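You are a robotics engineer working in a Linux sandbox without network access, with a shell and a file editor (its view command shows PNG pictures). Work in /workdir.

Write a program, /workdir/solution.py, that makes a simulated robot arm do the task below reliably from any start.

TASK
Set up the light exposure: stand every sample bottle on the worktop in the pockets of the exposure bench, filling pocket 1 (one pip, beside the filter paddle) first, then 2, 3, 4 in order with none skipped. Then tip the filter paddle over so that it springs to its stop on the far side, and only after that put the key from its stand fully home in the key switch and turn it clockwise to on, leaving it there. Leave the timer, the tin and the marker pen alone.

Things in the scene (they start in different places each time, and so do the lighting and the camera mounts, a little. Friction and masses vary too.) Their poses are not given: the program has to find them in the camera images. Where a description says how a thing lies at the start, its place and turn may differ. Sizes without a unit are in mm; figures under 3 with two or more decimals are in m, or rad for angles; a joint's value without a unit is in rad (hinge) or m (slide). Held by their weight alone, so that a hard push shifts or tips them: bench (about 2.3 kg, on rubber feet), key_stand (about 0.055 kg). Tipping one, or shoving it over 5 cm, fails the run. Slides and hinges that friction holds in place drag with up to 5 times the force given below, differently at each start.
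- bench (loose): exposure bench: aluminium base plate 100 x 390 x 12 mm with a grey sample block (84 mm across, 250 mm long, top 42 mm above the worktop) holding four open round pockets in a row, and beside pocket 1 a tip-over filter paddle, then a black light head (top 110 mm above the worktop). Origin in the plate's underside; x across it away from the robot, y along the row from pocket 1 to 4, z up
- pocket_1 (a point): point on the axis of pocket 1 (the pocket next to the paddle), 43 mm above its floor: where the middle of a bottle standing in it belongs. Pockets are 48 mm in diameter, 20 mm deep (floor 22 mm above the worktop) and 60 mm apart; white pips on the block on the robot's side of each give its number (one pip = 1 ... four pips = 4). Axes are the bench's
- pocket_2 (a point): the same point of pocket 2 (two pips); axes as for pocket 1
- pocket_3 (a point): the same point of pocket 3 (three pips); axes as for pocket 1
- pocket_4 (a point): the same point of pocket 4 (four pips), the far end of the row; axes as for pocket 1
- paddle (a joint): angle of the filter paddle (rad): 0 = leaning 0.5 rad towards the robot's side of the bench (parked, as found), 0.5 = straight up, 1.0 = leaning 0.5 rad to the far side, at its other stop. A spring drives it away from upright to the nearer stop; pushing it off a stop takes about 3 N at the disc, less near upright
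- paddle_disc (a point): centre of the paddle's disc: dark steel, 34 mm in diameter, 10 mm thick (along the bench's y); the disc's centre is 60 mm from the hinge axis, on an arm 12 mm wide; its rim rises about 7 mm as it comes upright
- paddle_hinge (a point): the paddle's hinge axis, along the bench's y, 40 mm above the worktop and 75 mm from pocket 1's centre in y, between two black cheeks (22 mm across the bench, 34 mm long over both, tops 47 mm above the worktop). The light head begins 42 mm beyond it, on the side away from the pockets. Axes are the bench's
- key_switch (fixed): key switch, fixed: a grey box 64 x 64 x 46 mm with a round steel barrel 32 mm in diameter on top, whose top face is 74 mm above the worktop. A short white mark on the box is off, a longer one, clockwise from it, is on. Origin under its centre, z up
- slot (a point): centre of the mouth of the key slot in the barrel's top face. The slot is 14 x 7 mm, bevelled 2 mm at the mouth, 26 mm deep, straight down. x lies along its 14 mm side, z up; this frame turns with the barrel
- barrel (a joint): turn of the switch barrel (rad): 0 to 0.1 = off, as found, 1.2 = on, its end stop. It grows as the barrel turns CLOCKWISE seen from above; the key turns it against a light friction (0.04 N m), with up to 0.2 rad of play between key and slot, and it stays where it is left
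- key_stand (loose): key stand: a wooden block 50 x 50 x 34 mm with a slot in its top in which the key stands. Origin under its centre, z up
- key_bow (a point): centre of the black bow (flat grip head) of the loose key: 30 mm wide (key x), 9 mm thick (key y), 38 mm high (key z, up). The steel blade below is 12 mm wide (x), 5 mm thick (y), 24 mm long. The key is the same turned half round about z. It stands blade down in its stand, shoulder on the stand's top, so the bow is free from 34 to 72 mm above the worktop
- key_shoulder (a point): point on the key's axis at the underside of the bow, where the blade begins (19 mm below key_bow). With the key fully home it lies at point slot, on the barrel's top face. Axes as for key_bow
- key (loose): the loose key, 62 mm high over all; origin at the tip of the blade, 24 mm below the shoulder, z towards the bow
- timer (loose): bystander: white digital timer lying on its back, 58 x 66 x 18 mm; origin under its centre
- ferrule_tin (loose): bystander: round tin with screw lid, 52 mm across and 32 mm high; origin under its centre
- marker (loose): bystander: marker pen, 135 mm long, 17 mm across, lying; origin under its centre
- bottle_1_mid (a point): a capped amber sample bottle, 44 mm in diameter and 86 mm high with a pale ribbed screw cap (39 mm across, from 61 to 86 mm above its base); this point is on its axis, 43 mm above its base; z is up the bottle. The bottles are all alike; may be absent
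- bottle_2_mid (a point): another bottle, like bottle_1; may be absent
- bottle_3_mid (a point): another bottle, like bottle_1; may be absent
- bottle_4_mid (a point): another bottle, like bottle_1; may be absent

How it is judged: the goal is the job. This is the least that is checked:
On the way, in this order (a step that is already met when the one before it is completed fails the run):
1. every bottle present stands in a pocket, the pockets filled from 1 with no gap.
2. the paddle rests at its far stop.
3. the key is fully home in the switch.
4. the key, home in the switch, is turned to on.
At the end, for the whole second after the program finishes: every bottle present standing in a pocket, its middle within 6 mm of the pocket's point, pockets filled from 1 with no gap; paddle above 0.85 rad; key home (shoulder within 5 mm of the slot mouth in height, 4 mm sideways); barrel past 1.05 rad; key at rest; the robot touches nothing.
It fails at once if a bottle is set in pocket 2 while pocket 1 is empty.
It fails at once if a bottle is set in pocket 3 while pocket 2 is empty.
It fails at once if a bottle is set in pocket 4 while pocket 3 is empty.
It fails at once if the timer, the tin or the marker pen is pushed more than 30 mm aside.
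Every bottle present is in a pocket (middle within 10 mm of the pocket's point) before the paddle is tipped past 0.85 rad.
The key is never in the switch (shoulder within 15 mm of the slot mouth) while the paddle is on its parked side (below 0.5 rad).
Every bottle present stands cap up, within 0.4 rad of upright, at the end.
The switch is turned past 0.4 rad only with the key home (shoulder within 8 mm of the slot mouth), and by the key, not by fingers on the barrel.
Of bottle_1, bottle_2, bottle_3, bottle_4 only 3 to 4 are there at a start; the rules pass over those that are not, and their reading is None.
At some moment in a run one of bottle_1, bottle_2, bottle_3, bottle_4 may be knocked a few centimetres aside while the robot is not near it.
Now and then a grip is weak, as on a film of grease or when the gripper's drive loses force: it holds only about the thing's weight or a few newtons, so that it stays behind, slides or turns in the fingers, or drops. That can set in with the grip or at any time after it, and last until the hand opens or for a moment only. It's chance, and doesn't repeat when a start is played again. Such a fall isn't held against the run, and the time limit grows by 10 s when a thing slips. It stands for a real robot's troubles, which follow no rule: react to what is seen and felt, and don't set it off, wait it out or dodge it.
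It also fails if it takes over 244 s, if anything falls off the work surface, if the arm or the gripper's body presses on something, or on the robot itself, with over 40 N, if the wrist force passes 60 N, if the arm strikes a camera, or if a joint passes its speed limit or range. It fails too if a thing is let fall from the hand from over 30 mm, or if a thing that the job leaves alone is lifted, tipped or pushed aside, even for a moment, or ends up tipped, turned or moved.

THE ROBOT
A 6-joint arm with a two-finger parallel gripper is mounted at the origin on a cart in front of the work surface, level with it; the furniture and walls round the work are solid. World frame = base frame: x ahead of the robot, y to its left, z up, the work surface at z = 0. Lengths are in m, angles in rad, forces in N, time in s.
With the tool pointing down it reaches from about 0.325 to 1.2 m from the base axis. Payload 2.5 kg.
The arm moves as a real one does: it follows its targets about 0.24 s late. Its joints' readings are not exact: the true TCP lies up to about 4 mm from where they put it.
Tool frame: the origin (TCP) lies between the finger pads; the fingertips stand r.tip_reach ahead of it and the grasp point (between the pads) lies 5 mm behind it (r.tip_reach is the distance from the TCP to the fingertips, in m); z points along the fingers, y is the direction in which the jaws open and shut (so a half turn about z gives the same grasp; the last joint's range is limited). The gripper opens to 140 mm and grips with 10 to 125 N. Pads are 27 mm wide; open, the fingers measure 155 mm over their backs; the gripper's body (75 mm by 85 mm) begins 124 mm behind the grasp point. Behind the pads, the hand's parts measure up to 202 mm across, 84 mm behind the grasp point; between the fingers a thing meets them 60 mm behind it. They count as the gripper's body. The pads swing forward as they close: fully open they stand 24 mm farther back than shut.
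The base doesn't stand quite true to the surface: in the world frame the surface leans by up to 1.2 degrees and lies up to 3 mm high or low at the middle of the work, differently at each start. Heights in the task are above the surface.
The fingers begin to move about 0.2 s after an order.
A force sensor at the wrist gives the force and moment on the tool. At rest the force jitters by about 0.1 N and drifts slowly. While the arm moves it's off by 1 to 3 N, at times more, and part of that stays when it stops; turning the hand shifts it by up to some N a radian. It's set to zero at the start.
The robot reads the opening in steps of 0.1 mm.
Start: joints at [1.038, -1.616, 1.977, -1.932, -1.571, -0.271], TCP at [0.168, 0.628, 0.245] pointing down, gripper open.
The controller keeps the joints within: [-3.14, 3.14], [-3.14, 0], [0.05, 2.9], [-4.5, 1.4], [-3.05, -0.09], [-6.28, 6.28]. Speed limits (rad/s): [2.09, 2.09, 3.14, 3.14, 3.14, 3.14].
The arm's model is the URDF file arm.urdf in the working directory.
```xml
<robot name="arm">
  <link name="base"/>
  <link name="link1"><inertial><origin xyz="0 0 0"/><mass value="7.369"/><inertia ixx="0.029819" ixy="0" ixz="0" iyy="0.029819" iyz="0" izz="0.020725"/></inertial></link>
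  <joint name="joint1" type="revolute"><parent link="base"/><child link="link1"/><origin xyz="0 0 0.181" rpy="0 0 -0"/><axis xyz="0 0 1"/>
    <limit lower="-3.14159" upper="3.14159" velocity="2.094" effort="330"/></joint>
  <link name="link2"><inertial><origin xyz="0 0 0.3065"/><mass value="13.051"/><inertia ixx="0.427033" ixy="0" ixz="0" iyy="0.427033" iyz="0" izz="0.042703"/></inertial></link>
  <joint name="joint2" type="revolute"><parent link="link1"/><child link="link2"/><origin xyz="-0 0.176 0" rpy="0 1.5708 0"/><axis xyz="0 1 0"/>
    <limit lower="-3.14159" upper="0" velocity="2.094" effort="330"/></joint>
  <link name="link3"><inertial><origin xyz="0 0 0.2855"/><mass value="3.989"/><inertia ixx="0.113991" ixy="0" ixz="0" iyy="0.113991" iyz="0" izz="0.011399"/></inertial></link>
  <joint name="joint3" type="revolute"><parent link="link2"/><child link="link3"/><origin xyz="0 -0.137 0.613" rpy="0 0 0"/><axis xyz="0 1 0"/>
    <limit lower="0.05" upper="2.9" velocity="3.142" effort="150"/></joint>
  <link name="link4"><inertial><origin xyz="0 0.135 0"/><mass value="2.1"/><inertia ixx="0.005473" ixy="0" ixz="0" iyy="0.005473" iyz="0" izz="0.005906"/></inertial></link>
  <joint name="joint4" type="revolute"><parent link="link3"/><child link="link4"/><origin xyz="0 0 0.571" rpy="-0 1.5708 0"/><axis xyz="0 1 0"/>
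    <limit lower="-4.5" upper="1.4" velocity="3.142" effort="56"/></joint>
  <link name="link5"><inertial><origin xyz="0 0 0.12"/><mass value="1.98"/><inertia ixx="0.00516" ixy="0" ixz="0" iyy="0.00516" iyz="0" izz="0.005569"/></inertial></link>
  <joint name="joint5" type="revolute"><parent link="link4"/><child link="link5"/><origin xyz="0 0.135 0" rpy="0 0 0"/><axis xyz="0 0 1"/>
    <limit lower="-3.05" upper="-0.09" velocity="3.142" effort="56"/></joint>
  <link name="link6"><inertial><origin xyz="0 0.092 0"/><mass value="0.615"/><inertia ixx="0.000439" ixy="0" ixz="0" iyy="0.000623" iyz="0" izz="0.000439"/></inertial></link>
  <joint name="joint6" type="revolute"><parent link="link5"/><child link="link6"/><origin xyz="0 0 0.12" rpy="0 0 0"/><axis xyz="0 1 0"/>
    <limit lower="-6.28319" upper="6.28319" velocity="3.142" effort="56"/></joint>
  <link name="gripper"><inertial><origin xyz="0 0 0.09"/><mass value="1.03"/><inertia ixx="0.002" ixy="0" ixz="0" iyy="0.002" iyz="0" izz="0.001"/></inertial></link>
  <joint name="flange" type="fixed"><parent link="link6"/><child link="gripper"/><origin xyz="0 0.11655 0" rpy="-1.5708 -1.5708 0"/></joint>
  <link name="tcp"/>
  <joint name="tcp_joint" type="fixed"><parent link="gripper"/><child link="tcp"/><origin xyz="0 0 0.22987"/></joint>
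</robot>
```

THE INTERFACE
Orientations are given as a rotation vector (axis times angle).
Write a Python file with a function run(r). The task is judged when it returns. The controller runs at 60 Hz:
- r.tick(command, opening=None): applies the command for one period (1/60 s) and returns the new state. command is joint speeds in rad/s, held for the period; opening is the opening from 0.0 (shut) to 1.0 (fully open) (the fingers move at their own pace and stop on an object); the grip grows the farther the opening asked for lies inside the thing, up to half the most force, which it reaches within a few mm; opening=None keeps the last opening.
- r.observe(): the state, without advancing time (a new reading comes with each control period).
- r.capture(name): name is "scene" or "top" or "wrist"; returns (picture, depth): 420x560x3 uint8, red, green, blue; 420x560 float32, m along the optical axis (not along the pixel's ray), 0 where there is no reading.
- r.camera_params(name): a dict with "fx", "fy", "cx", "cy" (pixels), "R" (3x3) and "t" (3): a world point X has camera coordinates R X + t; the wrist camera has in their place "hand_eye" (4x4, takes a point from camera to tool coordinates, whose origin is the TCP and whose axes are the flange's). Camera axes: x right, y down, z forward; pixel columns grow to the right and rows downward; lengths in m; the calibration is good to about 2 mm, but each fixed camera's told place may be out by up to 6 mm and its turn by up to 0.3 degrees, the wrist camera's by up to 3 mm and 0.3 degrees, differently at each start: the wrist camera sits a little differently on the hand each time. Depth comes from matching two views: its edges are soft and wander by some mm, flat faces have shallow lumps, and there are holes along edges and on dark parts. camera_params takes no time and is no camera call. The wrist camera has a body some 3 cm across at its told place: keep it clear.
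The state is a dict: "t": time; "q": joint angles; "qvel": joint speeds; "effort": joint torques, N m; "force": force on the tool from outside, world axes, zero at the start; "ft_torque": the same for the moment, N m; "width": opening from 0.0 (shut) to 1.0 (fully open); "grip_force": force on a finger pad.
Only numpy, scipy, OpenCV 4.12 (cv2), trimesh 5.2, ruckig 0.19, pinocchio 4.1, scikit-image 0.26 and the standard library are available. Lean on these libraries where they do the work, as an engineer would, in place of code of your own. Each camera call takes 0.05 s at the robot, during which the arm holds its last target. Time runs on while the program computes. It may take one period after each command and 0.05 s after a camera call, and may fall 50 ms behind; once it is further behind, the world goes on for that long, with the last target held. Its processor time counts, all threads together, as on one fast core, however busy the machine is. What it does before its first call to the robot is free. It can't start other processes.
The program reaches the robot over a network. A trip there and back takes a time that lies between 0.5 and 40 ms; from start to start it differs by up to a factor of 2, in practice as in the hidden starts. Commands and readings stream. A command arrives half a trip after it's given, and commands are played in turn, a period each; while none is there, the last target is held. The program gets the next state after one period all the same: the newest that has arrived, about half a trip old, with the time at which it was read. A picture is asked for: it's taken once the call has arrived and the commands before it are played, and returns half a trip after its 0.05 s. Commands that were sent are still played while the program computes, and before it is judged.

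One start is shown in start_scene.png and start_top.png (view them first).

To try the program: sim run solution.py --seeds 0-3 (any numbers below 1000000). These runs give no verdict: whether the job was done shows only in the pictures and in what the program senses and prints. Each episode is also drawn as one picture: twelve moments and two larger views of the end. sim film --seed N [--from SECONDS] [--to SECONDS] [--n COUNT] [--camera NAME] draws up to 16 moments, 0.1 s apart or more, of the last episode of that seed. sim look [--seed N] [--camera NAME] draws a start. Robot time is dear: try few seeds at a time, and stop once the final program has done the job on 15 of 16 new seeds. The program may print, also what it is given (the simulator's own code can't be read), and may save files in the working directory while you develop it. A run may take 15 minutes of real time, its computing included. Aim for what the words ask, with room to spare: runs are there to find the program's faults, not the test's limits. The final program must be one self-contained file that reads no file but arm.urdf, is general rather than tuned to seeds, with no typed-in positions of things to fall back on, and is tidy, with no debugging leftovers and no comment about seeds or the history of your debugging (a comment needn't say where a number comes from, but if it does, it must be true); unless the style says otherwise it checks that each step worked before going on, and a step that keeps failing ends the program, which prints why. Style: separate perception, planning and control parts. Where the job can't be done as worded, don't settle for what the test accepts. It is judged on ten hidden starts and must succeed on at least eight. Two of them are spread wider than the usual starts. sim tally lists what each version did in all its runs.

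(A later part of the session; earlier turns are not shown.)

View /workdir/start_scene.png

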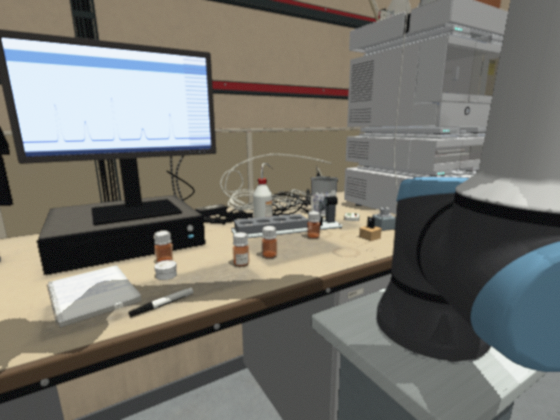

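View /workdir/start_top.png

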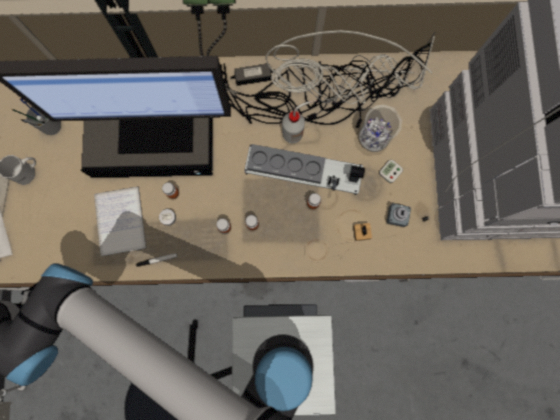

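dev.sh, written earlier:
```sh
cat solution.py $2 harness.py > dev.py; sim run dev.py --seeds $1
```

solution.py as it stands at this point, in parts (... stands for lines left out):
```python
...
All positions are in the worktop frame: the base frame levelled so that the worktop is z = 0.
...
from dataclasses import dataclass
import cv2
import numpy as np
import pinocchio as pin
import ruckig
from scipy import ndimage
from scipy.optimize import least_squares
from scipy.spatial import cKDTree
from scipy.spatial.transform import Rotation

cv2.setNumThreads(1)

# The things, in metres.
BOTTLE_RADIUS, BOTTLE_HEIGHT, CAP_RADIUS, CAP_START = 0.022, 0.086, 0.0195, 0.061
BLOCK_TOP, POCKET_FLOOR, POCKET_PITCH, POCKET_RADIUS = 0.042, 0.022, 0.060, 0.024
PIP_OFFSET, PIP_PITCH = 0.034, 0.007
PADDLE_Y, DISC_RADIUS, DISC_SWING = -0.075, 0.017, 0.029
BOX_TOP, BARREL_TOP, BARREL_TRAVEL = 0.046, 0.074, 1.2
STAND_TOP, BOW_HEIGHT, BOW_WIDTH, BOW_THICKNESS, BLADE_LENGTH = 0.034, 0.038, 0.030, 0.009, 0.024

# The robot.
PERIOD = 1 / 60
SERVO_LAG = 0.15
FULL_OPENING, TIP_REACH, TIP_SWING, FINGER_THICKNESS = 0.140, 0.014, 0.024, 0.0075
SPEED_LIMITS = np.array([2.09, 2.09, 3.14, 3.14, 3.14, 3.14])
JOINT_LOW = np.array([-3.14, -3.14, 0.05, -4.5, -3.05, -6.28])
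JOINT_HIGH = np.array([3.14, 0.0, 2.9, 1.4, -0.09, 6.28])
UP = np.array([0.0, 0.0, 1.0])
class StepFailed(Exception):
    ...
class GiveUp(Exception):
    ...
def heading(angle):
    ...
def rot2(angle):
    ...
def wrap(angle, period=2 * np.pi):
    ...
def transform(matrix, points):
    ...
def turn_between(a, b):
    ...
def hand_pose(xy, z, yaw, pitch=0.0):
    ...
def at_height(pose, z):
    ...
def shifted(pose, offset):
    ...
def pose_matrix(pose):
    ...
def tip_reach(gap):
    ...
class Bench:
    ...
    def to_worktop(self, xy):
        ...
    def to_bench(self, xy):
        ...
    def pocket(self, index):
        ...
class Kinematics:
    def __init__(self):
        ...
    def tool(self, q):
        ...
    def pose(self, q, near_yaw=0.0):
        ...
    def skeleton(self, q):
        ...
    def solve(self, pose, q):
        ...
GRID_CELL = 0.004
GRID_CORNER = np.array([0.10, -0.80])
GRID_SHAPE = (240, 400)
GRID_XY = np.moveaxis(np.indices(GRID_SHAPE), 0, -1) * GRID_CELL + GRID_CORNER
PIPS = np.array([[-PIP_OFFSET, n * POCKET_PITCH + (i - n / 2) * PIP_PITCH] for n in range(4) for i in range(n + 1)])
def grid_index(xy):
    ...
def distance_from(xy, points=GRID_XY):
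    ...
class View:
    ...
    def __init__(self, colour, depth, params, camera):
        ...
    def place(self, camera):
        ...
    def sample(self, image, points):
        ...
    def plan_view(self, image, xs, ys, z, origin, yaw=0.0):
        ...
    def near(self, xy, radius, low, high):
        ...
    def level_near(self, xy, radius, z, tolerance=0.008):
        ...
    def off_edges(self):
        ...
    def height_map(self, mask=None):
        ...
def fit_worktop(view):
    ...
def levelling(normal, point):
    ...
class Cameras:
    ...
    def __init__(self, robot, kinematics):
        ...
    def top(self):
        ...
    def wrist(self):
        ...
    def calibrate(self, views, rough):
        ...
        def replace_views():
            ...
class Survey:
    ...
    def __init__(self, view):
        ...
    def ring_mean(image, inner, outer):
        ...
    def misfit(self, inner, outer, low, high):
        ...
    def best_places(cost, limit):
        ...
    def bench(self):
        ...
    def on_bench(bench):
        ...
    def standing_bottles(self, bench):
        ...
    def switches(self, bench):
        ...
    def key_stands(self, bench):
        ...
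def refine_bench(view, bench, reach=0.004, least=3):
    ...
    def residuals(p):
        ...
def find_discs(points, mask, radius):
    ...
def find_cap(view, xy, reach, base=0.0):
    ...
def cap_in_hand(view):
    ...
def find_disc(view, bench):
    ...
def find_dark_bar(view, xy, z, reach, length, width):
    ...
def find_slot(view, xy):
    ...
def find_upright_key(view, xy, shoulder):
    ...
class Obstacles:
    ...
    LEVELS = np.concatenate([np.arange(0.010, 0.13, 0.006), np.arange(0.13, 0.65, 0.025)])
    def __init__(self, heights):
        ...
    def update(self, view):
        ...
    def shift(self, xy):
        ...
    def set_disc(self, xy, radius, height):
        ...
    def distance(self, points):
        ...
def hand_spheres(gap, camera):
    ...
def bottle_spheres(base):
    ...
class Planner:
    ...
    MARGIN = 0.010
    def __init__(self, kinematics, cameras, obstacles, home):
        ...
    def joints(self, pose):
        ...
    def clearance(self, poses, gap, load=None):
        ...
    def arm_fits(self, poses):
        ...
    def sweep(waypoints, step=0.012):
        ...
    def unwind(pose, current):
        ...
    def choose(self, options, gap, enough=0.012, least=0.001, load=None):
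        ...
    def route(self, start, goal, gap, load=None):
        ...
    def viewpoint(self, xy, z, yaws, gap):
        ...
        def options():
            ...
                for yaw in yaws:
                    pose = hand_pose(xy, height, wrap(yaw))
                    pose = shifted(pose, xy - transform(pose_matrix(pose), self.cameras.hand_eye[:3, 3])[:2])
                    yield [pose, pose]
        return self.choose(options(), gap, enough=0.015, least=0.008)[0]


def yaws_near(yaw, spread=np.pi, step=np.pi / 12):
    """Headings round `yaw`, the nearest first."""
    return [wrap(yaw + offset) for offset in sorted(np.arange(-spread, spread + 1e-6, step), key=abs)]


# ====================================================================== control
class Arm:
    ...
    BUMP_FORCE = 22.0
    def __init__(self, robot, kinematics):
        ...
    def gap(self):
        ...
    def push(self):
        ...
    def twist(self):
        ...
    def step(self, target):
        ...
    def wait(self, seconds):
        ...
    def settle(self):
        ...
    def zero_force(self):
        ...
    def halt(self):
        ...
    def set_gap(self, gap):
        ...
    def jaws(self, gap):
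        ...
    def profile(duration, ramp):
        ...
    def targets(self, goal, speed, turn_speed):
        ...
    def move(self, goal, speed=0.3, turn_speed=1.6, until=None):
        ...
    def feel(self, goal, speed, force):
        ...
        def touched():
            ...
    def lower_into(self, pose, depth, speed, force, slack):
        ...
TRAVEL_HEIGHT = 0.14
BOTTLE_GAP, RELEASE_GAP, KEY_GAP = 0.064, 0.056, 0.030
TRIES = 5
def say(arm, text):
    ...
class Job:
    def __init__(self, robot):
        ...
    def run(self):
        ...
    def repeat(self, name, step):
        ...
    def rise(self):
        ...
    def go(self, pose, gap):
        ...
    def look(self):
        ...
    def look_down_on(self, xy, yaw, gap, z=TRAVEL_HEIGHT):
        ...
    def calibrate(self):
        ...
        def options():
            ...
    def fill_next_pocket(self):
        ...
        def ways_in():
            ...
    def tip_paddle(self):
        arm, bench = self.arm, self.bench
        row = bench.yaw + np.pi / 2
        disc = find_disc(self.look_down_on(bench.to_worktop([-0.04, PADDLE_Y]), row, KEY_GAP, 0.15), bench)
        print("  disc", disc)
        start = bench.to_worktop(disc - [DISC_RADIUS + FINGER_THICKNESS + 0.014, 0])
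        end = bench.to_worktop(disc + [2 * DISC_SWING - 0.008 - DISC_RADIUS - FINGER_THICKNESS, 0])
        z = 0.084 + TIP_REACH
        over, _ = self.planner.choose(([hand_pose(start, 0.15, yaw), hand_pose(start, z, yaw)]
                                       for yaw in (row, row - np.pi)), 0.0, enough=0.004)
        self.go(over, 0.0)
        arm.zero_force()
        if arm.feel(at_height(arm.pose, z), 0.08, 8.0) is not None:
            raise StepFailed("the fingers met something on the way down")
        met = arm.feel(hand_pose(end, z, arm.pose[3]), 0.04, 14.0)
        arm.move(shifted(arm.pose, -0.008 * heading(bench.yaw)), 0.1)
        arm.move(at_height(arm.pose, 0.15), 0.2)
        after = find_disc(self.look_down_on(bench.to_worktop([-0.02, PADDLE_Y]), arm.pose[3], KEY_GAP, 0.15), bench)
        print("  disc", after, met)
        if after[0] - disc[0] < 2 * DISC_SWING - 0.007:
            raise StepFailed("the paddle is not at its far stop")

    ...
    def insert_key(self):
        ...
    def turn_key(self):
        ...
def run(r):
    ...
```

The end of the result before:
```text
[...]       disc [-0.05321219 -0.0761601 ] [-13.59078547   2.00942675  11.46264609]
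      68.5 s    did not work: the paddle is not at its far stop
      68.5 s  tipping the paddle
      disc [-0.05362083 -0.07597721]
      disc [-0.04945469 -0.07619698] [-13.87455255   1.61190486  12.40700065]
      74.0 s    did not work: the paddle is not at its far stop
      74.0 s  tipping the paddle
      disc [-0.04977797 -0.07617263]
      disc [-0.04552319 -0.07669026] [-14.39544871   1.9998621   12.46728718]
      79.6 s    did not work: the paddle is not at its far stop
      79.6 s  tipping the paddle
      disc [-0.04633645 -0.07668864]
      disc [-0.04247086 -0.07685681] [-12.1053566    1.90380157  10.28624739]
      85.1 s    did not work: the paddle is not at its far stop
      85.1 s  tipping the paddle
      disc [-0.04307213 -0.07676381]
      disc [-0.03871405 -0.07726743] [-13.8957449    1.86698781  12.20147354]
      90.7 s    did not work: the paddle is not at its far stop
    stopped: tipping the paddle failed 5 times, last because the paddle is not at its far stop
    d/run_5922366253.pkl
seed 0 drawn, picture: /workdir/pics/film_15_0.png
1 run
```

```bash
cd /workdir; sim film --seed 0 --from 63.5 --to 67.5 --n 12; cat > shots.py <<'E'
import pickle,sys,numpy as np,cv2
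D=pickle.load(open(sys.argv[1],'rb'));a,b=float(sys.argv[2]),float(sys.argv[3])
im=[]
for n,(c,z),s in D['shots']:
    if a<=s['t']<=b and n=='wrist':
        c=c[...,::-1].copy();cv2.putText(c,'%.1f'%s['t'],(5,25),0,.8,(0,0,255),2);im.append(c)
im=im[:12]
while len(im)%3:im.append(im[0]*0)
cv2.imwrite('m.png',np.vstack([np.hstack(im[i:i+3]) for i in range(0,len(im),3)]))
E
cat > trace.py <<'E'
import pickle,sys,numpy as np
from solution import Kinematics
np.set_printoptions(precision=4,suppress=True,linewidth=170)
D=pickle.load(open(sys.argv[1],'rb'));a,b=float(sys.argv[2]),float(sys.argv[3]);k=Kinematics()
for o,s in D['log'][::int(sys.argv[4])]:
    if a<=s['t']<=b:print('%.2f'%s['t'],k.pose(s['q']),s['force'].round(1),s['ft_torque'].round(2),'%.1f %.1f %.1f'%(o*140,s['width']*140,s['grip_force']))
E
python shots.py d/run_5922366253.pkl 50 75; python trace.py d/run_5922366253.pkl 63 67 6
```

View /workdir/m.png

```text
picture: /workdir/pics/part_0_0.png
63.08 [ 0.5574 -0.2663  0.1535  1.4737  0.0099] [-0.6 -0.7  0.5] [-0.29  0.07  0.  ] 30.0 30.1 0.0
63.18 [ 0.5507 -0.2859  0.1532  1.4734  0.0099] [-0.7 -1.   0.2] [-0.31  0.08 -0.  ] 30.0 30.1 0.0
63.28 [ 0.5474 -0.2946  0.1531  1.4734  0.01  ] [-0.1 -0.9 -0.1] [-0.2   0.06 -0.  ] 30.0 30.1 0.0
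63.38 [ 0.5465 -0.2965  0.1531  1.4736  0.0101] [0.1 0.1 0.1] [-0.06  0.02 -0.  ] 30.0 30.1 0.0
63.48 [ 0.5463 -0.2966  0.1531  1.4739  0.0101] [0.1 0.6 0.3] [-0.02  0.01 -0.  ] 30.0 30.1 0.0
63.71 [ 0.5463 -0.2963  0.1531  1.4741  0.0101] [0.1 0.3 0.1] [-0.03  0.01  0.  ] 0.0 30.1 0.0
63.81 [ 0.5461 -0.2958  0.1531  1.474   0.0101] [ 0.4 -0.5 -0.6] [-0.13 -0.04 -0.  ] 0.0 30.1 0.0
63.91 [ 0.5441 -0.2907  0.1532  1.4738  0.01  ] [ 0.2 -1.5 -0.4] [-0.28 -0.09 -0.  ] 0.0 22.1 0.0
64.01 [ 0.5387 -0.2765  0.1534  1.4737  0.0101] [-0.5 -1.   0.2] [-0.19 -0.06  0.  ] 0.0 0.7 0.0
64.11 [ 0.5311 -0.2565  0.1538  1.4739  0.0101] [0.1 1.2 0.2] [-0.    0.01  0.  ] 0.0 0.0 0.0
64.21 [ 0.524  -0.2385  0.154   1.4741  0.0102] [-1.   1.5  0.4] [0.18 0.08 0.  ] 0.0 0.0 0.0
64.31 [ 0.5201 -0.2289  0.154   1.4744  0.01  ] [-0.8  1.   0.2] [0.14 0.08 0.  ] 0.0 0.0 0.0
64.41 [ 0.5189 -0.2264  0.1539  1.4743  0.01  ] [-0.2  0.2  0.4] [0.01 0.02 0.  ] 0.0 0.0 0.0
64.51 [ 0.5187 -0.226   0.1538  1.4741  0.01  ] [-0.1  0.   0.5] [-0.02  0.01  0.  ] 0.0 0.0 0.0
64.61 [ 0.5186 -0.2261  0.1538  1.4741  0.01  ] [ 0.  -0.1  0.4] [-0.04  0.01  0.  ] 0.0 0.0 0.0
64.71 [ 0.5187 -0.2262  0.1535  1.4741  0.01  ] [ 0.3 -0.1  0.2] [-0.03 -0.   -0.  ] 0.0 0.0 0.0
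64.81 [ 0.5188 -0.2263  0.1518  1.474   0.0099] [ 0.2 -0.   0.8] [-0.03  0.01  0.01] 0.0 0.0 0.0
64.91 [ 0.5188 -0.2263  0.1479  1.4741  0.0099] [0.1 0.3 0.2] [-0.02  0.01  0.01] 0.0 0.0 0.0
65.01 [ 0.5189 -0.2263  0.1417  1.4741  0.0099] [-0.5  0.1  0.4] [-0.04  0.01 -0.01] 0.0 0.0 0.0
65.11 [ 0.5189 -0.2262  0.134   1.4741  0.01  ] [-0.  -0.  -0.1] [-0.03  0.01  0.  ] 0.0 0.0 0.0
65.21 [ 0.5189 -0.2261  0.126   1.4741  0.01  ] [-0.6  0.1  0.3] [-0.04  0.01 -0.  ] 0.0 0.0 0.0
65.31 [ 0.5189 -0.226   0.118   1.4741  0.0101] [ 0.1 -0.4  0.7] [-0.03  0.01 -0.  ] 0.0 0.0 0.0
65.41 [ 0.5189 -0.2259  0.1108  1.4741  0.0102] [-0.   0.1 -0.6] [-0.03  0.01 -0.01] 0.0 0.0 0.0
65.51 [ 0.5188 -0.2258  0.1056  1.474   0.0103] [ 0.3 -0.  -0.2] [-0.03  0.   -0.01] 0.0 0.0 0.0
65.61 [ 0.5188 -0.2257  0.1026  1.4741  0.0103] [-0.3 -0.2  0.2] [-0.03  0.01 -0.  ] 0.0 0.0 0.0
65.71 [ 0.5188 -0.2257  0.1017  1.4741  0.0102] [-0.2  0.2  0.4] [-0.03  0.    0.  ] 0.0 0.0 0.0
65.81 [ 0.5188 -0.2258  0.1016  1.4741  0.0101] [-0.1 -0.1  0.5] [-0.03  0.01  0.  ] 0.0 0.0 0.0
65.91 [ 0.5191 -0.2258  0.1017  1.4741  0.0101] [-0.4  0.1  0.2] [-0.04  0.03  0.  ] 0.0 0.0 0.0
66.01 [ 0.5204 -0.2259  0.1017  1.474   0.0101] [-0.2  0.3 -0. ] [-0.03  0.04  0.  ] 0.0 0.0 0.0
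66.11 [ 0.523  -0.2262  0.1017  1.474   0.0101] [ 0.   0.1 -0.3] [-0.03  0.03 -0.  ] 0.0 0.0 0.0
66.21 [ 0.5267 -0.2265  0.1018  1.474   0.0101] [-0.8 -0.4 -0.1] [-0.03  0.02 -0.  ] 0.0 0.0 0.0
66.31 [ 0.5306 -0.2269  0.1018  1.474   0.0101] [-0.5  0.1 -0.1] [-0.03  0.01  0.  ] 0.0 0.0 0.0
66.41 [ 0.5341 -0.2273  0.1017  1.474   0.0099] [-17.8   2.7  16. ] [0.85 6.04 0.08] 0.0 -0.1 8.8
66.51 [ 0.537  -0.2279  0.1018  1.4739  0.0095] [-8.6 -0.9  6.7] [-0.25  3.12  0.03] 0.0 -0.0 4.6
66.61 [ 0.536  -0.2277  0.1017  1.4739  0.0096] [-0.3 -0.5  0.2] [-0.23  0.2  -0.  ] 0.0 -0.0 0.3
66.71 [ 0.5333 -0.2273  0.1017  1.474   0.0099] [ 0.2 -0.3  0.6] [-0.04 -0.03  0.  ] 0.0 -0.0 0.0
66.81 [ 0.5297 -0.2269  0.1017  1.474   0.0099] [ 0.1  0.5 -0.1] [-0.03  0.03  0.  ] 0.0 -0.0 0.0
66.91 [ 0.5272 -0.2267  0.1017  1.474   0.0099] [-0.3  0.6  0. ] [-0.02  0.04 -0.  ] 0.0 -0.0 0.0
```

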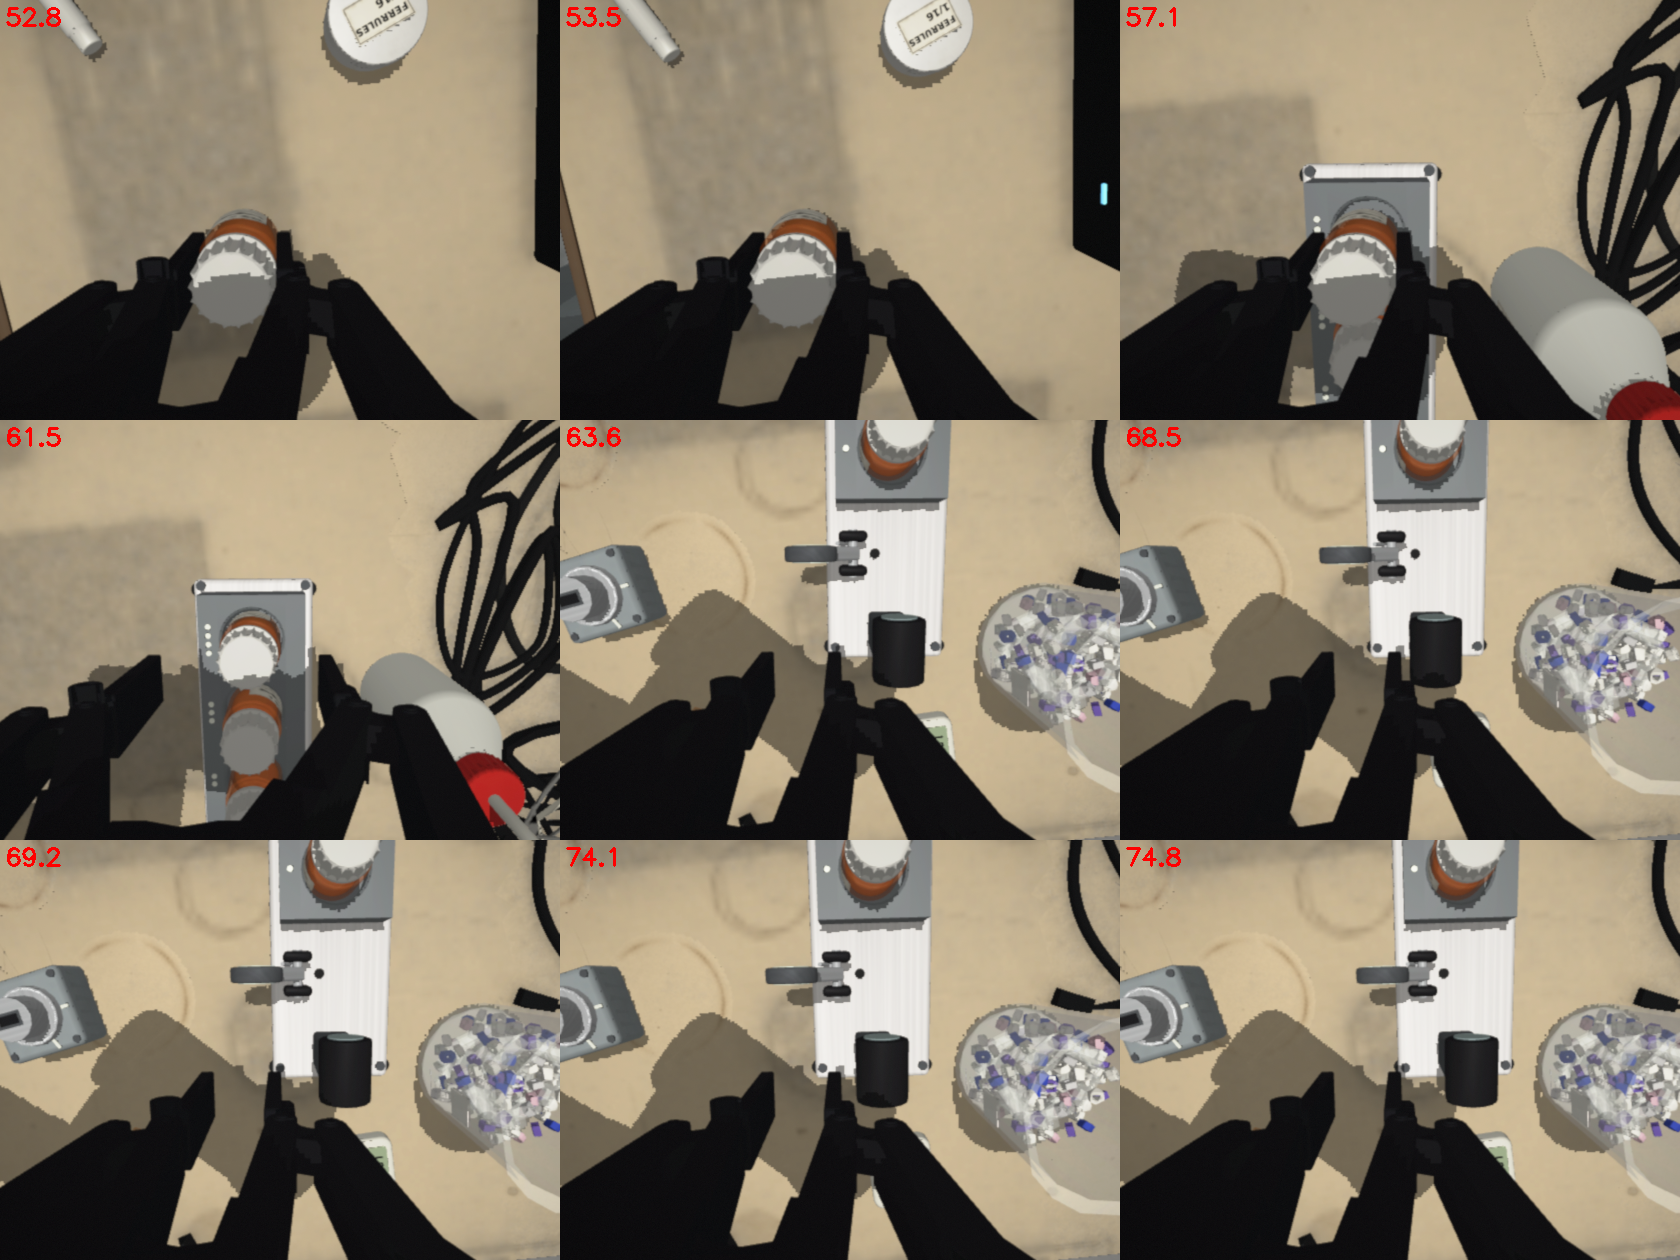

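```bash
cd /workdir; python - <<'E'
s=open('solution.py').read()
a=s.index("        start = bench.to_worktop(disc - [DISC_RADIUS");b=s.index("        arm.move(shifted(arm.pose, -0.008")
s=s[:a]+'''        hinge = disc + [DISC_SWING, 0]
        over, *stroke = self.planner.choose((paddle_stroke(bench, hinge, tips, yaw)[:2] for tips in (0.076, 0.083)
                                             for yaw in (row, row - np.pi)), 0.0, enough=0.004)
        self.go(over, 0.0)
        stroke = paddle_stroke(bench, hinge, stroke[0][2] - TIP_REACH, arm.pose[3])[1:]
        arm.zero_force()
        for pose, speed in zip(stroke, (0.08, 0.04, 0.025, 0.03, 0.04)):
            met = arm.feel(pose, speed, 9.0)
            if met is not None:
                break
'''+s[b:]
s=s.replace('''def yaws_near(''','''def paddle_stroke(bench, hinge, tips, yaw):
    """Poses that bring the shut fingers down beside the disc and roll it over the top.

    The fingers rise with the disc's rim: in a level push the friction between them locks the paddle.
    """
    def touching(lean, short=0.0):
        x = PADDLE_ARM * np.sin(lean) - DISC_RADIUS - FINGER_THICKNESS - short
        rise = DISC_RADIUS * (lean + PADDLE_LEAN) + PADDLE_ARM * (np.cos(lean) - np.cos(PADDLE_LEAN))
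        return hand_pose(bench.to_worktop(hinge + [x, 0]), tips + TIP_REACH + rise, yaw)

    beside = touching(-PADDLE_LEAN, 0.011)
    return [at_height(beside, 0.15), beside, touching(-PADDLE_LEAN, 0.004),
            touching(-0.25), touching(0.0), touching(0.3)]


def yaws_near(''')
s=s.replace("PADDLE_Y, DISC_RADIUS, DISC_SWING = -0.075, 0.017, 0.029","PADDLE_Y, PADDLE_ARM, PADDLE_LEAN, DISC_RADIUS = -0.075, 0.060, 0.5, 0.017\nDISC_SWING = PADDLE_ARM * np.sin(PADDLE_LEAN)")
open('solution.py','w').write(s)
E
sh dev.sh 1-2 | grep -v -e '  over' -e lifted
```

```text
seed 1: ran (51.65 s, 1.47 s of it while the program computed)
  peaks (forces smoothed over 0.04 s; joint_speed as a share of its limit): {'wrist_N': 19.23, 'joint_speed': 0.51}
  printed:
       0.0 s  calibrating the wrist camera
       8.2 s  filling pocket 1
      held [ 0.00101536  0.00164512 -0.04129899] 0.039900000000000005 61.51776798069477 [0.3 0.5 6.4] [ 0.47727177 -0.05350863  0.04357265  1.75216249  0.        ]
      down 0.022465030455233403 [-2.3  1.1 11.1]
      seated [9.99562284e-04 5.92462025e-05] 0.10742827819666342 [4.59665393e-05 3.66512040e-04]
      22.3 s  filling pocket 2
      held [ 0.0011698   0.00096364 -0.04124579] 0.039900000000000005 61.771613359451294 [-0.2  0.2  6.4] [0.46235522 0.22760876 0.04400655 1.75011178 0.        ]
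      down 0.022520659598742276 [-2.6  0.7 12.3]
      seated [0.00070949 0.0006803 ] 0.10749566584800019 [1.18206143e-05 5.26083753e-05]
      35.7 s  filling pocket 3
      held [ 0.00223227  0.0009651  -0.04149338] 0.039900000000000005 61.451803743839264 [-0.3 -0.1  6.8] [0.29780823 0.32914019 0.04437536 1.75033866 0.        ]
      down 0.022466702815003597 [-2.1  0.8 10.2]
      seated [0.00050225 0.00064497] 0.10756299315131503 [ 1.31525997e-05 -7.33665281e-05]
      50.1 s  filling pocket 4
      50.1 s    did not work: there is no room for the hand
      50.1 s  filling pocket 4
      50.1 s    did not work: there is no room for the hand
      50.1 s  filling pocket 4
      50.1 s    did not work: there is no room for the hand
      50.1 s  filling pocket 4
      50.1 s    did not work: there is no room for the hand
      50.1 s  filling pocket 4
      50.1 s    did not work: there is no room for the hand
    stopped: filling pocket 4 failed 5 times, last because there is no room for the hand
    d/run_6117675786.pkl
seed 2: ran (96.38 s, 1.97 s of it while the program computed)
  peaks (forces smoothed over 0.04 s; joint_speed as a share of its limit): {'wrist_N': 20.57, 'joint_speed': 0.51}
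  printed:
       0.0 s  calibrating the wrist camera
       8.2 s  filling pocket 1
      held [ 0.00104917  0.00107615 -0.04070646] 0.039900000000000005 61.55729368329048 [-0.1  0.3  6.7] [ 0.46932016 -0.05744531  0.04359151  1.73889317  0.        ]
      down 0.02249006490060279 [-2.7  0.7 10.9]
      seated [4.48510635e-04 7.03020804e-05] 0.10713542000548898 [-1.02084689e-05  6.65187785e-05]
      22.4 s  filling pocket 2
      held [ 0.00128562  0.00036597 -0.040638  ] 0.039900000000000005 61.55057407915592 [-0.7  0.2  7. ] [0.47663678 0.08506605 0.04371957 1.73890612 0.        ]
      down 0.022512444680322388 [-2.9  0.6 12.6]
      seated [0.00051069 0.00041605] 0.1071805252958177 [1.24727385e-05 1.03525592e-04]
      35.1 s  filling pocket 3
      held [ 0.0012408   0.00045823 -0.04066571] 0.039900000000000005 61.45061910152435 [-0.8 -0.1  7.3] [0.40268616 0.25831308 0.04414104 1.73829    0.        ]
      down 0.022552869467823963 [-2.7  0.6 14. ]
      seated [0.00088151 0.00090053] 0.10725424076871848 [3.12257780e-04 7.53790608e-05]
      48.7 s  filling pocket 4
      held [ 0.00217758  0.00025929 -0.0406825 ] 0.039900000000000005 61.61555550992489 [0.1 0.1 5.3] [0.38444594 0.39253753 0.04439078 1.73655584 0.        ]
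      down 0.022698599907502143 [-2.6  0.7  9.7]
      seated [0.00063818 0.00080698] 0.10736147378629181 [-3.91091261e-05  2.05813717e-04]
      62.7 s  tipping the paddle
      disc [-0.05819035 -0.07530664]
      disc [-0.05752247 -0.07552416] [-7.25874102 -0.72459709  5.41399025]
      70.2 s    did not work: the paddle is not at its far stop
      70.2 s  tipping the paddle
      disc [-0.05820215 -0.0754005 ]
      disc [-0.05722314 -0.07547824] [-7.96515108 -0.60319913  5.15343157]
      76.4 s    did not work: the paddle is not at its far stop
      76.4 s  tipping the paddle
      disc [-0.05829591 -0.07544903]
      disc [-0.05750902 -0.07547428] [-7.80562327 -0.92072637  5.69656417]
      82.6 s    did not work: the paddle is not at its far stop
      82.6 s  tipping the paddle
      disc [-0.0581432  -0.07545319]
      disc [-0.05740608 -0.07547555] [-7.59813547 -1.16454997  5.13166916]
      88.7 s    did not work: the paddle is not at its far stop
      88.7 s  tipping the paddle
      disc [-0.05801783 -0.0751673 ]
      disc [-0.05724109 -0.0754438 ] [-7.841391   -0.86883909  5.6003238 ]
      94.9 s    did not work: the paddle is not at its far stop
    stopped: tipping the paddle failed 5 times, last because the paddle is not at its far stop
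    d/run_6195200704.pkl
seed 1 drawn, picture: /workdir/pics/film_17_1.png
seed 2 drawn, picture: /workdir/pics/film_17_2.png
2 run
```

```bash
cd /workdir; python trace.py d/run_6195200704.pkl 66.5 68.6 3; sim film --seed 2 --from 66.5 --to 68.5 --n 6 --camera wrist; python trace.py d/run_6195200704.pkl 18.6 21 6
cat > t3.py <<'E'
exec(open('t_top.py').read().split('out=[]')[0])
for f in sorted(glob.glob('d/top_*')):
    r=R(pickle.load(open(f,'rb')));c=Cameras(r,Kinematics());v=c.top();s=Survey(v);b=s.bench()
    print([(p.round(3).tolist(),round(float(s.tint[grid_index(p)][2]),2)) for p in s.standing_bottles(b)])
E
python t3.py
```

```text
66.53 [ 0.5336 -0.1843  0.1108  1.7374  0.0118] [ 0.5  0.4 -0.4] [-0.05  0.    0.  ] 0.0 0.0 0.0
66.58 [ 0.5336 -0.1843  0.1068  1.7374  0.0118] [ 0.3  0.3 -0.1] [-0.05  0.01  0.  ] 0.0 0.0 0.0
66.63 [ 0.5336 -0.1842  0.1029  1.7373  0.0119] [ 0.2  0.6 -0.3] [-0.04  0.01  0.  ] 0.0 0.0 0.0
66.68 [ 0.5336 -0.1842  0.0995  1.7373  0.0118] [ 0.2  0.3 -0.7] [-0.05  0.01  0.  ] 0.0 0.0 0.0
66.73 [ 0.5336 -0.1841  0.0963  1.7373  0.012 ] [ 0.  -0.  -0.2] [-0.04  0.01  0.  ] 0.0 0.0 0.0
66.78 [ 0.5335 -0.184   0.0938  1.7373  0.012 ] [ 0.2  0.7 -0. ] [-0.04  0.02  0.  ] 0.0 0.0 0.0
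66.83 [ 0.5335 -0.184   0.0918  1.7373  0.0121] [-0.1  0.6 -0. ] [-0.04  0.01  0.01] 0.0 0.0 0.0
66.88 [ 0.5335 -0.1839  0.0904  1.7373  0.0121] [-0.1  0.1 -0.5] [-0.04  0.01  0.  ] 0.0 0.0 0.0
66.93 [ 0.5335 -0.1839  0.0896  1.7373  0.0121] [-0.3  0.1 -0.1] [-0.05  0.01 -0.  ] 0.0 0.0 0.0
66.98 [ 0.5335 -0.1839  0.0893  1.7373  0.012 ] [-0.2  0.2 -0.4] [-0.05  0.01  0.  ] 0.0 0.0 0.0
67.03 [ 0.5335 -0.1839  0.0891  1.7374  0.012 ] [-0.   0.2  0.3] [-0.05  0.01 -0.  ] 0.0 0.0 0.0
67.08 [ 0.5336 -0.1839  0.0891  1.7374  0.0119] [ 0.1 -0.   0. ] [-0.05  0.02  0.  ] 0.0 0.0 0.0
67.13 [ 0.5336 -0.1839  0.0891  1.7374  0.0119] [ 0.   0.2 -0. ] [-0.04  0.03  0.01] 0.0 0.0 0.0
67.18 [ 0.5337 -0.1839  0.0891  1.7373  0.0119] [-0.1  0.1  0.3] [-0.05  0.03 -0.  ] 0.0 0.0 0.0
67.23 [ 0.5341 -0.1838  0.0891  1.7373  0.0118] [-0.3 -0.  -0.1] [-0.06  0.04  0.  ] 0.0 0.0 0.0
67.28 [ 0.5348 -0.1837  0.0892  1.7373  0.0118] [ 0.2  0.2 -0. ] [-0.05  0.04  0.  ] 0.0 0.0 0.0
67.33 [ 0.5357 -0.1836  0.0892  1.7373  0.0118] [ 0.1 -0.  -0.2] [-0.05  0.03  0.  ] 0.0 0.0 0.0
67.38 [ 0.5368 -0.1834  0.0892  1.7373  0.0118] [-0.   0.5 -0.1] [-0.05  0.01  0.  ] 0.0 0.0 0.0
67.43 [ 0.5379 -0.1832  0.0892  1.7373  0.0118] [-0.2  0.3 -0.2] [-0.04  0.   -0.01] 0.0 0.0 0.0
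67.48 [ 0.5389 -0.1831  0.0893  1.7373  0.0118] [-0.4  0.2 -0.1] [-0.04 -0.01 -0.  ] 0.0 0.0 0.0
67.53 [ 0.5396 -0.1829  0.0893  1.7374  0.0118] [ 0.  -0.1  0. ] [-0.04 -0.02 -0.  ] 0.0 0.0 0.0
67.58 [ 0.5401 -0.1829  0.0893  1.7374  0.0118] [-0.1  0.1  0.1] [-0.04 -0.02  0.  ] 0.0 0.0 0.0
67.63 [ 0.5403 -0.1828  0.0893  1.7374  0.0118] [ 0.  -0.4  0.2] [-0.04  0.    0.  ] 0.0 0.0 0.0
67.68 [ 0.5404 -0.1828  0.0893  1.7374  0.0118] [-0.2 -0.  -0. ] [-0.04  0.01 -0.  ] 0.0 0.0 0.0
67.73 [ 0.5405 -0.1828  0.0893  1.7374  0.0118] [ 0.2 -0.  -0.2] [-0.05  0.01 -0.  ] 0.0 0.0 0.0
67.78 [ 0.5406 -0.1828  0.0893  1.7373  0.0119] [-0.3  0.1 -0.1] [-0.05  0.03 -0.  ] 0.0 0.0 0.0
67.83 [ 0.5408 -0.1827  0.0894  1.7373  0.0119] [-0.2  0.2 -0. ] [-0.04  0.03  0.01] 0.0 0.0 0.0
67.88 [ 0.5413 -0.1826  0.0897  1.7373  0.0119] [-0.3  0.2 -0. ] [-0.05  0.04 -0.  ] 0.0 0.0 0.0
67.93 [ 0.542  -0.1825  0.0901  1.7373  0.0119] [ 0.1  0.2 -0.2] [-0.04  0.02 -0.  ] 0.0 0.0 0.0
67.98 [ 0.543  -0.1824  0.0907  1.7373  0.0119] [-0.4 -0.2 -0.4] [-0.04  0.03 -0.  ] 0.0 0.0 0.0
68.03 [ 0.544  -0.1822  0.0912  1.7373  0.0118] [-0.3  0.3 -0.1] [-0.05  0.02  0.  ] 0.0 0.0 0.0
68.08 [ 0.5449 -0.182   0.0918  1.7373  0.0119] [-3.3 -0.7 -0.4] [-0.38  1.05  0.01] 0.0 -0.0 1.5
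68.13 [ 0.5458 -0.1819  0.0923  1.7373  0.0119] [-5.3 -1.3  2.2] [-0.44  1.83  0.02] 0.0 -0.0 2.7
68.18 [ 0.5468 -0.1818  0.0929  1.7373  0.0118] [-7.3 -0.8  5.1] [-0.32  2.58  0.04] 0.0 -0.0 3.8
68.23 [ 0.5479 -0.1816  0.0936  1.7372  0.0117] [-9.  -0.8  8.1] [-0.19  3.25  0.05] 0.0 -0.0 4.7
68.28 [ 0.5487 -0.1816  0.0941  1.7372  0.0115] [-9.5  0.2  9.7] [0.17 3.48 0.07] 0.0 -0.0 5.1
68.33 [ 0.5486 -0.1817  0.0942  1.7372  0.0114] [-9.4 -0.2  8.3] [-0.    3.27  0.06] 0.0 -0.0 4.8
68.38 [ 0.5481 -0.1817  0.094   1.7372  0.0115] [-7.  -0.2  5.5] [-0.23  2.54  0.04] 0.0 -0.0 3.8
68.43 [ 0.5473 -0.1818  0.0937  1.7372  0.0116] [-2.8 -1.2 -0.1] [-0.37  1.07  0.02] 0.0 -0.0 1.6
68.48 [ 0.546  -0.1819  0.0935  1.7372  0.0119] [-1.6 -0.7 -2. ] [-0.19  0.58  0.01] 0.0 -0.0 0.9
68.53 [ 0.5444 -0.1821  0.0933  1.7372  0.0121] [-1.2 -0.3 -1.6] [-0.13  0.4   0.  ] 0.0 -0.0 0.4
68.58 [ 0.5429 -0.1824  0.0932  1.7373  0.012 ] [-0.   0.1  0.2] [-0.06  0.02  0.  ] 0.0 -0.0 0.0
picture: /workdir/pics/part_1_2.png
18.64 [ 0.6134 -0.0958  0.0915  1.7388  0.012 ] [ 0.1  0.3 -0.8] [-0.04  0.01  0.  ] 25.0 39.9 61.6
18.74 [ 0.6134 -0.0958  0.0914  1.7388  0.0119] [ 0.1  0.2 -0.6] [-0.04  0.    0.  ] 25.0 39.9 61.6
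18.84 [ 0.6134 -0.0958  0.0914  1.7389  0.0119] [ 0.2 -0.  -0.8] [-0.04  0.   -0.  ] 25.0 39.9 61.6
18.94 [ 0.6135 -0.0958  0.0912  1.7388  0.0119] [ 0.1  0.2 -0.6] [-0.05  0.   -0.  ] 25.0 39.9 61.6
19.04 [ 0.6135 -0.0958  0.0902  1.7388  0.0119] [ 0.1 -0.1 -0.7] [-0.05  0.01 -0.  ] 25.0 39.9 61.6
19.14 [ 0.6135 -0.0958  0.0888  1.7388  0.0119] [-0.  -0.2 -0.8] [-0.04  0.    0.  ] 25.0 39.9 61.6
19.24 [ 0.6135 -0.0958  0.0873  1.7388  0.0119] [-0.1 -0.3 -0.3] [-0.04  0.01  0.  ] 25.0 39.9 61.6
19.34 [ 0.6135 -0.0957  0.0858  1.7389  0.0119] [ 0.2 -0.2 -0.7] [-0.04  0.01 -0.01] 25.0 39.9 61.6
19.44 [ 0.6135 -0.0957  0.0842  1.7388  0.0119] [ 0.4 -0.1 -1. ] [-0.05  0.01 -0.  ] 25.0 39.9 61.6
19.54 [ 0.6135 -0.0957  0.0828  1.7388  0.0119] [ 0.1  0.4 -0.8] [-0.05  0.    0.  ] 25.0 39.9 61.6
19.64 [ 0.6135 -0.0957  0.0812  1.7388  0.0119] [ 0.  -0.  -0.9] [-0.04  0.01  0.  ] 25.0 39.9 61.6
19.74 [ 0.6135 -0.0957  0.0798  1.7388  0.0119] [-0.2 -0.  -0.7] [-0.04  0.02 -0.01] 25.0 39.9 61.6
19.84 [ 0.6135 -0.0957  0.0782  1.7388  0.0119] [-0.  -0.3 -0.6] [-0.04  0.01  0.  ] 25.0 39.9 61.6
19.94 [ 0.6135 -0.0956  0.0767  1.7388  0.0119] [ 0.1  0.4 -0.9] [-0.05  0.01 -0.  ] 25.0 39.9 61.6
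20.04 [ 0.6136 -0.0956  0.0752  1.7388  0.0119] [ 0.   0.  -0.7] [-0.04  0.01 -0.  ] 25.0 39.9 61.6
20.14 [ 0.6135 -0.0956  0.0737  1.7388  0.0119] [ 0.3  0.2 -0.7] [-0.04  0.    0.  ] 25.0 39.9 61.6
20.24 [ 0.6136 -0.0956  0.0723  1.7388  0.0119] [-0.   0.  -0.9] [-0.04  0.01  0.  ] 25.0 39.9 61.6
20.34 [ 0.6136 -0.0956  0.0707  1.7388  0.0119] [ 0.1 -0.5 -0.8] [-0.04  0.01 -0.01] 25.0 39.9 61.6
20.44 [ 0.6136 -0.0955  0.0692  1.7388  0.0119] [ 0.   0.  -0.4] [-0.04  0.01 -0.  ] 25.0 39.9 61.6
20.54 [ 0.6136 -0.0955  0.0677  1.7388  0.0119] [ 0.3 -0.1 -1. ] [-0.04  0.   -0.  ] 25.0 39.9 61.6
20.64 [ 0.6141 -0.0958  0.0668  1.7388  0.0112] [-4.4  1.7 20.4] [0.61 1.65 0.02] 56.0 39.9 62.9
20.74 [ 0.6143 -0.0958  0.0669  1.7389  0.0109] [-3.7  1.3 14.4] [0.47 1.35 0.01] 56.0 39.9 62.6
20.84 [ 0.6141 -0.0958  0.0669  1.7388  0.0112] [-0.2 -0.2 -0.3] [-0.04  0.04 -0.  ] 56.0 44.0 0.0
20.94 [ 0.6137 -0.0955  0.0667  1.7388  0.0118] [-0.2 -0.  -0.1] [-0.04  0.02  0.  ] 56.0 56.0 0.0
[([0.381, 0.215], 1.53), ([0.457, 0.207], 1.52), ([0.443, -0.149], 1.53), ([0.415, 0.054], 1.53), ([0.78, 0.763], 0.72)]
[([0.33, 0.286], 1.52), ([0.46, 0.232], 1.52), ([0.474, -0.042], 1.5), ([0.797, 0.795], 0.41)]
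[([0.482, 0.08], 1.51), ([0.41, 0.258], 1.52), ([0.47, -0.054], 1.51), ([0.412, 0.36], 1.55)]
[([0.368, 0.276], 1.53), ([0.441, 0.271], 1.54), ([0.474, -0.142], 1.54)]
[([0.427, 0.045], 1.51), ([0.499, 0.353], 1.52), ([0.5, 0.214], 1.51)]
[([0.459, 0.115], 1.55), ([0.428, 0.038], 1.56), ([0.358, 0.246], 1.56), ([0.76, -0.292], 0.81)]
[([0.418, -0.037], 1.55), ([0.477, 0.088], 1.56), ([0.557, -0.107], 1.54), ([0.355, 0.364], 1.55)]
[([0.503, -0.024], 1.57), ([0.44, 0.14], 1.57), ([0.518, 0.126], 1.56), ([0.464, 0.25], 1.57)]
[([0.453, -0.166], 1.51), ([0.396, 0.242], 1.5), ([0.556, 0.048], 1.5), ([0.781, 0.771], 0.74)]
[([0.48, -0.036], 1.56), ([0.423, 0.164], 1.53), ([0.414, 0.268], 1.55), ([0.554, 0.342], 1.55)]
[([0.398, 0.158], 1.54), ([0.46, 0.111], 1.53), ([0.497, 0.27], 1.54), ([0.419, -0.102], 1.53)]
[([0.474, 0.03], 1.53), ([0.359, 0.243], 1.53), ([0.486, -0.058], 1.55), ([0.534, 0.396], 1.52), ([0.298, 0.766], 1.02)]
```

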